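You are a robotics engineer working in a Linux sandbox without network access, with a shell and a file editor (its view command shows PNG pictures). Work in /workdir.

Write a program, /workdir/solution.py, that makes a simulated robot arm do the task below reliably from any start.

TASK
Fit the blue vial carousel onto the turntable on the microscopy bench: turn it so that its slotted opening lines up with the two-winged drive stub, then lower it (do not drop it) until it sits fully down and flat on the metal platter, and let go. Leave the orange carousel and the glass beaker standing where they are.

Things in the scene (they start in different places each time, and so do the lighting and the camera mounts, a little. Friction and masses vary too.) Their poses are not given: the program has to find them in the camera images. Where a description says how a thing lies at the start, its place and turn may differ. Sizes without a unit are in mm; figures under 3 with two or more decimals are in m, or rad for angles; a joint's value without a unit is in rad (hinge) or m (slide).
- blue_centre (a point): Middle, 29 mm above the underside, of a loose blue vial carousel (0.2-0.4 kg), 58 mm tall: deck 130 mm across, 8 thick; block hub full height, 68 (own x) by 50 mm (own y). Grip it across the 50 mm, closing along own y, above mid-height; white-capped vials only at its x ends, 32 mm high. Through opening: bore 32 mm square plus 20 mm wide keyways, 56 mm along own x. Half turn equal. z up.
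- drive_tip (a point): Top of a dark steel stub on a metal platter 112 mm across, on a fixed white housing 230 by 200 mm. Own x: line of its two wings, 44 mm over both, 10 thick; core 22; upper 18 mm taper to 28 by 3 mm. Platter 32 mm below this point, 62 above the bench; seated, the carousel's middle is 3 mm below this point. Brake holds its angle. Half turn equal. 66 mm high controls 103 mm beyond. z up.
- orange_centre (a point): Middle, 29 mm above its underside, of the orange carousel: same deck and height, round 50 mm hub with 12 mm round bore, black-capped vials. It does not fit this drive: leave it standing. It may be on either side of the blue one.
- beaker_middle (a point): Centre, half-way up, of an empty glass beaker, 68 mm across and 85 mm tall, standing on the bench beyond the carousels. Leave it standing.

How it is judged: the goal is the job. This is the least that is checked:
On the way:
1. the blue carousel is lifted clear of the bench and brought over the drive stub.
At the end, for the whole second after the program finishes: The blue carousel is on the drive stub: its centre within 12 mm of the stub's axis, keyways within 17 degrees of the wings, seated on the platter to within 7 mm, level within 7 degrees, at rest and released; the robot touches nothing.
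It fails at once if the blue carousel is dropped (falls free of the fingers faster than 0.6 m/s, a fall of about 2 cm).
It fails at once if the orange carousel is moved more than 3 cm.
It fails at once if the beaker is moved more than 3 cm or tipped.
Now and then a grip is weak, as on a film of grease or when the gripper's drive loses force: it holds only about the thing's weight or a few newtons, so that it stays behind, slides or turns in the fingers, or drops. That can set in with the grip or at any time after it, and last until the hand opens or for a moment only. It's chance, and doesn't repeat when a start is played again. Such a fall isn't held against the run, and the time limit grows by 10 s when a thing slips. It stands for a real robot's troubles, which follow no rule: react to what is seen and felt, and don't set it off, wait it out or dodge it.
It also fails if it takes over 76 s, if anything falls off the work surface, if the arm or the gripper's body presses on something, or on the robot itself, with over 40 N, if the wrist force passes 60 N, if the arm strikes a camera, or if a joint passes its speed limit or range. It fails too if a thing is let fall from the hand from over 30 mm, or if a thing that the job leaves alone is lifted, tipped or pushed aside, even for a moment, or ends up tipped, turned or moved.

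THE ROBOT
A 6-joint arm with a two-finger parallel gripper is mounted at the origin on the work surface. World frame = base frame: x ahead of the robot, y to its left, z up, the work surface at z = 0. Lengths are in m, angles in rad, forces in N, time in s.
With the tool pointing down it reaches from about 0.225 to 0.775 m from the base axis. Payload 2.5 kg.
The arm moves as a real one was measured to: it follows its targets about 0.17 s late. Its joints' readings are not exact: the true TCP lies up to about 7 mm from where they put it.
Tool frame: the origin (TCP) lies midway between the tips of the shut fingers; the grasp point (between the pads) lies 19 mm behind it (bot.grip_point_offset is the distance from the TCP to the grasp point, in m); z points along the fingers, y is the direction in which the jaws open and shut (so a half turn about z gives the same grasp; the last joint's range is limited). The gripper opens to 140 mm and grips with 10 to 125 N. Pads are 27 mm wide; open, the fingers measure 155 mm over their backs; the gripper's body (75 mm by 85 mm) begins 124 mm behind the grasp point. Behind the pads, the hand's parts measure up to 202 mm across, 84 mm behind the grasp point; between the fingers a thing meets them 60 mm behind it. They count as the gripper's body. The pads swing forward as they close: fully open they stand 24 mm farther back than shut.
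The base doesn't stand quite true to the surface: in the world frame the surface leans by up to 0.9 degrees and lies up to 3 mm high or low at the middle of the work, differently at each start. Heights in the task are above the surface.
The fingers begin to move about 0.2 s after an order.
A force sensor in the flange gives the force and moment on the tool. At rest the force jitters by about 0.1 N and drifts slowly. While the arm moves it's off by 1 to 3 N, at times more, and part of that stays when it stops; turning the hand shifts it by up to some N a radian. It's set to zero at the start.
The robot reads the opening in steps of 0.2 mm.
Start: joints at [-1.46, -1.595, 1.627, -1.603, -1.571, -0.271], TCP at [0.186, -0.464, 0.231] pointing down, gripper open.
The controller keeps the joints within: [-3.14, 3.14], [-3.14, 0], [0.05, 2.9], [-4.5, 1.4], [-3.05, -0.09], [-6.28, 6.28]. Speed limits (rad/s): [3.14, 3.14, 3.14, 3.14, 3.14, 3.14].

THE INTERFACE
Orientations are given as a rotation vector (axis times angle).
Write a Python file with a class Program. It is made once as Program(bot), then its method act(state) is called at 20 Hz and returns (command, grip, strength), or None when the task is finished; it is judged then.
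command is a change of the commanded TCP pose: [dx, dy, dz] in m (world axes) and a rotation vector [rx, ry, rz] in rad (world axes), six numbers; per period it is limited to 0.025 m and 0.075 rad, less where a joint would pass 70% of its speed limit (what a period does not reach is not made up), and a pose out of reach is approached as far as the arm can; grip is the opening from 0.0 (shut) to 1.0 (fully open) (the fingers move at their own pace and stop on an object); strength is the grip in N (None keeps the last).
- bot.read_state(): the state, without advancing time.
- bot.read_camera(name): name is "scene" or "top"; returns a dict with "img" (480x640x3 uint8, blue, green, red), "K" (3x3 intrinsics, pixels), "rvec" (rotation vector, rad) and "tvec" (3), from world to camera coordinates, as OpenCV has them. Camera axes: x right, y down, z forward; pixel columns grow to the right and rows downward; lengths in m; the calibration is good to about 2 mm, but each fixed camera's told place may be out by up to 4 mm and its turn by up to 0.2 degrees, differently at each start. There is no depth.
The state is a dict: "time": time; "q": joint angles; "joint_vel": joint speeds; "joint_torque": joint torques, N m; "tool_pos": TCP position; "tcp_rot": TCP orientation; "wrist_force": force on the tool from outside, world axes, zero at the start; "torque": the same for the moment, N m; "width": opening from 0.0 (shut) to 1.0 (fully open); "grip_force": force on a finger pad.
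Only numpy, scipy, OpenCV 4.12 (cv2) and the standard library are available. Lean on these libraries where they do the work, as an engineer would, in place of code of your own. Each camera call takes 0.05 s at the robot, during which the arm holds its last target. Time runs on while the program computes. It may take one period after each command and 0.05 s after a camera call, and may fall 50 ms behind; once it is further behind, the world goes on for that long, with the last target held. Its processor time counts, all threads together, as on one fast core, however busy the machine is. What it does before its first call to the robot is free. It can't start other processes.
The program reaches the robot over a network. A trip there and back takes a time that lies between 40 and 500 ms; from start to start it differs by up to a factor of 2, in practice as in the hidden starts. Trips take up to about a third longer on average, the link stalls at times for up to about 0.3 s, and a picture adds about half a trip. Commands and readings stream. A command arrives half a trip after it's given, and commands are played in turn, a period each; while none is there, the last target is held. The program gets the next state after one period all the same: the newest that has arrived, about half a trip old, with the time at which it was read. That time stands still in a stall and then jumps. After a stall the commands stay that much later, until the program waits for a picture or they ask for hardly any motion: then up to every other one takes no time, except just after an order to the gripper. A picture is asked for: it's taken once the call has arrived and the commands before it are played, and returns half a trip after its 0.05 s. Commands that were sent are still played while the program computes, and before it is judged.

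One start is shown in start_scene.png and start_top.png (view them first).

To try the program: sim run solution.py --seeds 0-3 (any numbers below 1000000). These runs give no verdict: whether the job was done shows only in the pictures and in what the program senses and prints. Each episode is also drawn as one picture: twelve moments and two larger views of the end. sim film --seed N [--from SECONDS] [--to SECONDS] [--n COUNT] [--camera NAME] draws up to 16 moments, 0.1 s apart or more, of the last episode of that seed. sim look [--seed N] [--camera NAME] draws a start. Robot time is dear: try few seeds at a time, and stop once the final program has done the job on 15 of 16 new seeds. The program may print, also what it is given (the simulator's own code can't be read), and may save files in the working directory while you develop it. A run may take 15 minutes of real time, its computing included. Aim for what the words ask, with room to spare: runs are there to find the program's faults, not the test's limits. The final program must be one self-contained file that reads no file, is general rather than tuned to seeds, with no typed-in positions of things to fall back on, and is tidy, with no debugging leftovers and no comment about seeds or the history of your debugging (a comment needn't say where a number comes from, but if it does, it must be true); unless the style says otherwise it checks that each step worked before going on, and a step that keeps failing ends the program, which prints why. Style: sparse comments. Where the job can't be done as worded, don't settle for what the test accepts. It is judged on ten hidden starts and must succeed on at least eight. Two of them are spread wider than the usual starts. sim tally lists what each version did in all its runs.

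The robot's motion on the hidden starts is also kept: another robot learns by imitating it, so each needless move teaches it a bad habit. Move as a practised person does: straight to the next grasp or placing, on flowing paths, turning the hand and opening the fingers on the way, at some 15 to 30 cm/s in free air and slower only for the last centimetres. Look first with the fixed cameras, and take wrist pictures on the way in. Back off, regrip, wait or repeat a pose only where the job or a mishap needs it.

View /workdir/start_scene.png

View /workdir/start_top.png

```bash
cd /workdir; ls -la; sim --help; sim run --help; sim look --help; sim film --help; nproc; python3 -V
```

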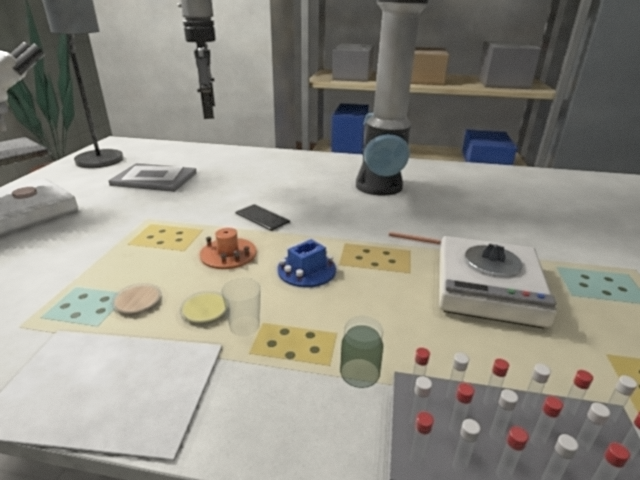

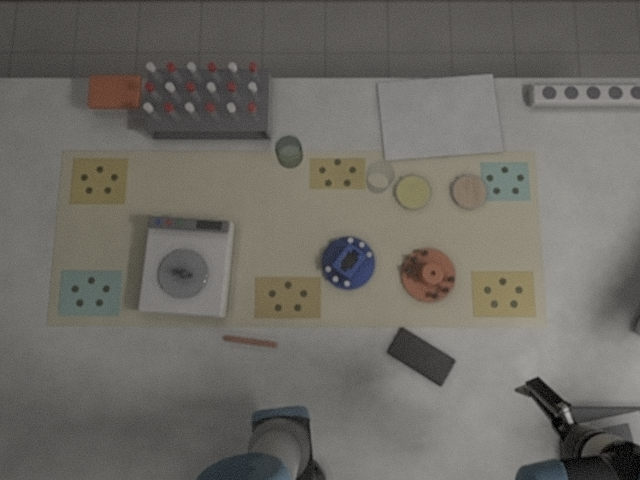

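```text
total 792
drwxr-xr-x  3 agent agent   4096 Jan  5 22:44 .
drwxr-xr-x 23 root  root    4096 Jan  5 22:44 ..
drwxr-xr-x  2 agent agent   4096 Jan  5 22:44 pics
-rw-r--r--  1 agent agent 376552 Jan  1  1970 start_scene.png
-rw-r--r--  1 agent agent 421577 Jan  1  1970 start_top.png
usage: sim [-h] {run,look,film,tally} ...

positional arguments:
  {run,look,film,tally}

options:
  -h, --help            show this help message and exit
usage: sim run [-h] [--seeds SEEDS] [--film] program

positional arguments:
  program

options:
  -h, --help     show this help message and exit
  --seeds SEEDS
  --film
usage: sim look [-h] [--seed SEED] [--camera CAMERA]

options:
  -h, --help       show this help message and exit
  --seed SEED
  --camera CAMERA
usage: sim film [-h] [--seed SEED] [--from START] [--to STOP] [--n N]
                [--camera CAMERA]

options:
  -h, --help       show this help message and exit
  --seed SEED
  --from START
  --to STOP
  --n N
  --camera CAMERA
4
Python 3.13.15
```

```bash
cd /workdir; mkdir -p data; cat > cap.py <<'E'
import numpy as np, pickle, time, os
class Program:
    def __init__(s, bot):
        s.bot=bot
    def act(s, st):
        b=s.bot
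        d={'state':st,'top':[],'scene':[]}
        for i in range(3):
            for c in ('top','scene'):
                d[c].append(b.read_camera(c)); print(c,b.read_state()['time'])
        print(st, b.grip_point_offset, [a for a in dir(b) if a[0]!='_'])
        for c in ('top','scene'): print({k:v for k,v in d[c][0].items() if k!='img'})
        n='/workdir/data/c_%.6f.pkl'%abs(d['top'][0]['tvec'][0])
        pickle.dump(d,open(n,'wb')); print(n)
        return None
E
time sim run cap.py --seeds 0-1; sim look --seed 2; sim look --seed 2 --camera top; ls data pics; sim tally
```

```text
seed 0: ran (3.97 s)
  peaks (forces smoothed over 0.04 s; joint_speed as a share of its limit): {'wrist_N': 0.03, 'joint_speed': 0.0}
  printed:
    top 0.2667
    scene 0.7833
    top 1.1917
    scene 1.6667
    top 2.0333
    scene 2.55
    {'time': 0.0, 'q': array([-1.460304, -1.5945  ,  1.627212, -1.6035  , -1.5708  , -0.27132 ]), 'joint_vel': array([ 0.00079607, -0.00057835, -0.00188607, -0.0003912 , -0.00156074,
           -0.00022301]), 'joint_torque': array([-1.25013497e-01, -2.23901409e+01, -2.36995695e+01, -2.65494574e+00,
           -3.26113131e-04,  8.55481999e-03]), 'tool_pos': array([ 0.1862991 , -0.46400105,  0.23119296]), 'tcp_rot': array([-2.60259615e+00,  1.75956607e+00,  1.28703634e-05]), 'wrist_force': array([0., 0., 0.]), 'torque': array([-5.09248747e-05, -7.16529256e-04,  4.33435999e-04]), 'grip_force': 0.0, 'width': 1.0003499999999999} 0.0188 ['MotionError', 'grip_point_offset', 'read_camera', 'read_state']
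    {'K': array([[503.03946997,   0.        , 323.63262756],
           [  0.        , 503.03946997, 236.87725075],
           [  0.        ,   0.        ,   1.        ]]), 'rvec': array([ 2.13716704, -2.11237892,  0.17962644]), 'tvec': array([-0.098396  ,  0.57334048,  1.15495808])}
    {'K': array([[425.00671778,   0.        , 318.07227517],
           [  0.        , 425.00671778, 239.84955299],
           [  0.        ,   0.        ,   1.        ]]), 'rvec': array([ 1.48327071,  1.7472778 , -0.96197265]), 'tvec': array([ 0.1807351 , -0.20210107,  1.37123072])}
    /workdir/data/c_0.098396.pkl
seed 1: ran (5.04 s)
  peaks (forces smoothed over 0.04 s; joint_speed as a share of its limit): {'wrist_N': 0.02, 'joint_speed': 0.0}
  printed:
    top 0.425
    scene 1.075
    top 1.6917
    scene 2.3083
    top 2.9167
    scene 3.525
    {'time': 0.0, 'q': array([-1.460292, -1.5945  ,  1.6272  , -1.603512, -1.5708  , -0.271296]), 'joint_vel': array([-0.00053853,  0.00027336, -0.00178204,  0.00048089,  0.00181901,
            0.00140518]), 'joint_torque': array([ 3.05013155e-01, -2.27519088e+01, -2.36662627e+01, -2.63653020e+00,
            4.85916197e-02,  2.02005543e-02]), 'tool_pos': array([ 0.1863056 , -0.46400717,  0.23120006]), 'tcp_rot': array([ 2.60257702e+00, -1.75957589e+00,  1.15598223e-05]), 'wrist_force': array([0., 0., 0.]), 'torque': array([0.00830498, 0.00553634, 0.00312941]), 'grip_force': 0.0, 'width': 1.0003499999999999} 0.0188 ['MotionError', 'grip_point_offset', 'read_camera', 'read_state']
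    {'K': array([[503.03946997,   0.        , 323.63262756],
           [  0.        , 503.03946997, 236.87725075],
           [  0.        ,   0.        ,   1.        ]]), 'rvec': array([ 2.16301791, -2.12683304,  0.21249054]), 'tvec': array([-0.11262027,  0.57797426,  1.13623242])}
    {'K': array([[425.00671778,   0.        , 318.07227517],
           [  0.        , 425.00671778, 239.84955299],
           [  0.        ,   0.        ,   1.        ]]), 'rvec': array([ 1.50059611,  1.77887556, -0.98749256]), 'tvec': array([ 0.20067089, -0.23631894,  1.3498077 ])}
    /workdir/data/c_0.112620.pkl
2 run
picture: /workdir/pics/look_1.png
picture: /workdir/pics/look_2.png
data:
c_0.098396.pkl
c_0.112620.pkl

pics:
look_1.png
look_2.png
version 1, cap.py: 2 runs, on seeds 0-1; peak wrist force 0 N, highest fall 0 mm, largest shift of a thing to be left alone 0 mm
The program as it stands hasn't run.

real	0m9.453s
user	0m0.033s
sys	0m0.012s
```

```bash
cd /workdir; sed -i '/print(st/d;/for c in (.top.,.scene.): print/d;s/; print(c,b.read_state().*$//;s/range(3)/range(2)/' cap.py; sim run cap.py --seeds 2-9 | grep -E "seed|pkl"; cat > v.py <<'E'
import pickle,glob,os,cv2,numpy as np
fs=sorted(glob.glob('data/c_*.pkl'),key=os.path.getmtime)
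for i,f in enumerate(fs): os.rename(f,'data/s%d.pkl'%i)
D=[pickle.load(open('data/s%d.pkl'%i,'rb')) for i in range(10)]
for c in('top','scene'):
    im=[d[c][0]['img'] for d in D[1:]]
    cv2.imwrite('pics/all_%s.png'%c,np.vstack([np.hstack(im[i:i+3]) for i in (0,3,6)]))
    for d in D:
        R=cv2.Rodrigues(d[c][0]['rvec'])[0]; print(c,(-R.T@d[c][0]['tvec']).round(3))
E
python3 v.py
```

View /workdir/pics/all_top.png

View /workdir/pics/all_scene.png

```text
seed 2: ran (3.24 s)
    /workdir/data/c_0.064877.pkl
seed 3: ran (3.16 s)
    /workdir/data/c_0.103513.pkl
seed 4: ran (4.13 s)
    /workdir/data/c_0.086457.pkl
seed 5: ran (3.71 s)
    /workdir/data/c_0.098406.pkl
seed 6: ran (3.53 s)
    /workdir/data/c_0.111484.pkl
seed 7: ran (3.61 s)
    /workdir/data/c_0.088551.pkl
seed 8: ran (4.08 s)
    /workdir/data/c_0.101375.pkl
seed 9: ran (4.05 s)
    /workdir/data/c_0.087620.pkl
top [ 0.362 -0.103  1.237]
top [ 0.379 -0.072  1.22 ]
top [ 0.37  -0.11   1.245]
top [ 0.356 -0.113  1.216]
top [ 0.367 -0.109  1.249]
top [ 0.391 -0.099  1.247]
top [ 0.372 -0.092  1.22 ]
top [ 0.34  -0.108  1.226]
top [ 0.369 -0.076  1.252]
top [ 0.388 -0.093  1.235]
scene [1.288 0.01  0.544]
scene [1.277 0.035 0.534]
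scene [1.269 0.036 0.546]
scene [1.259 0.033 0.539]
scene [1.299 0.027 0.538]
scene [1.305 0.031 0.526]
scene [1.295 0.039 0.541]
scene [1.26  0.013 0.524]
scene [1.289 0.053 0.532]
scene [1.265 0.036 0.536]
```

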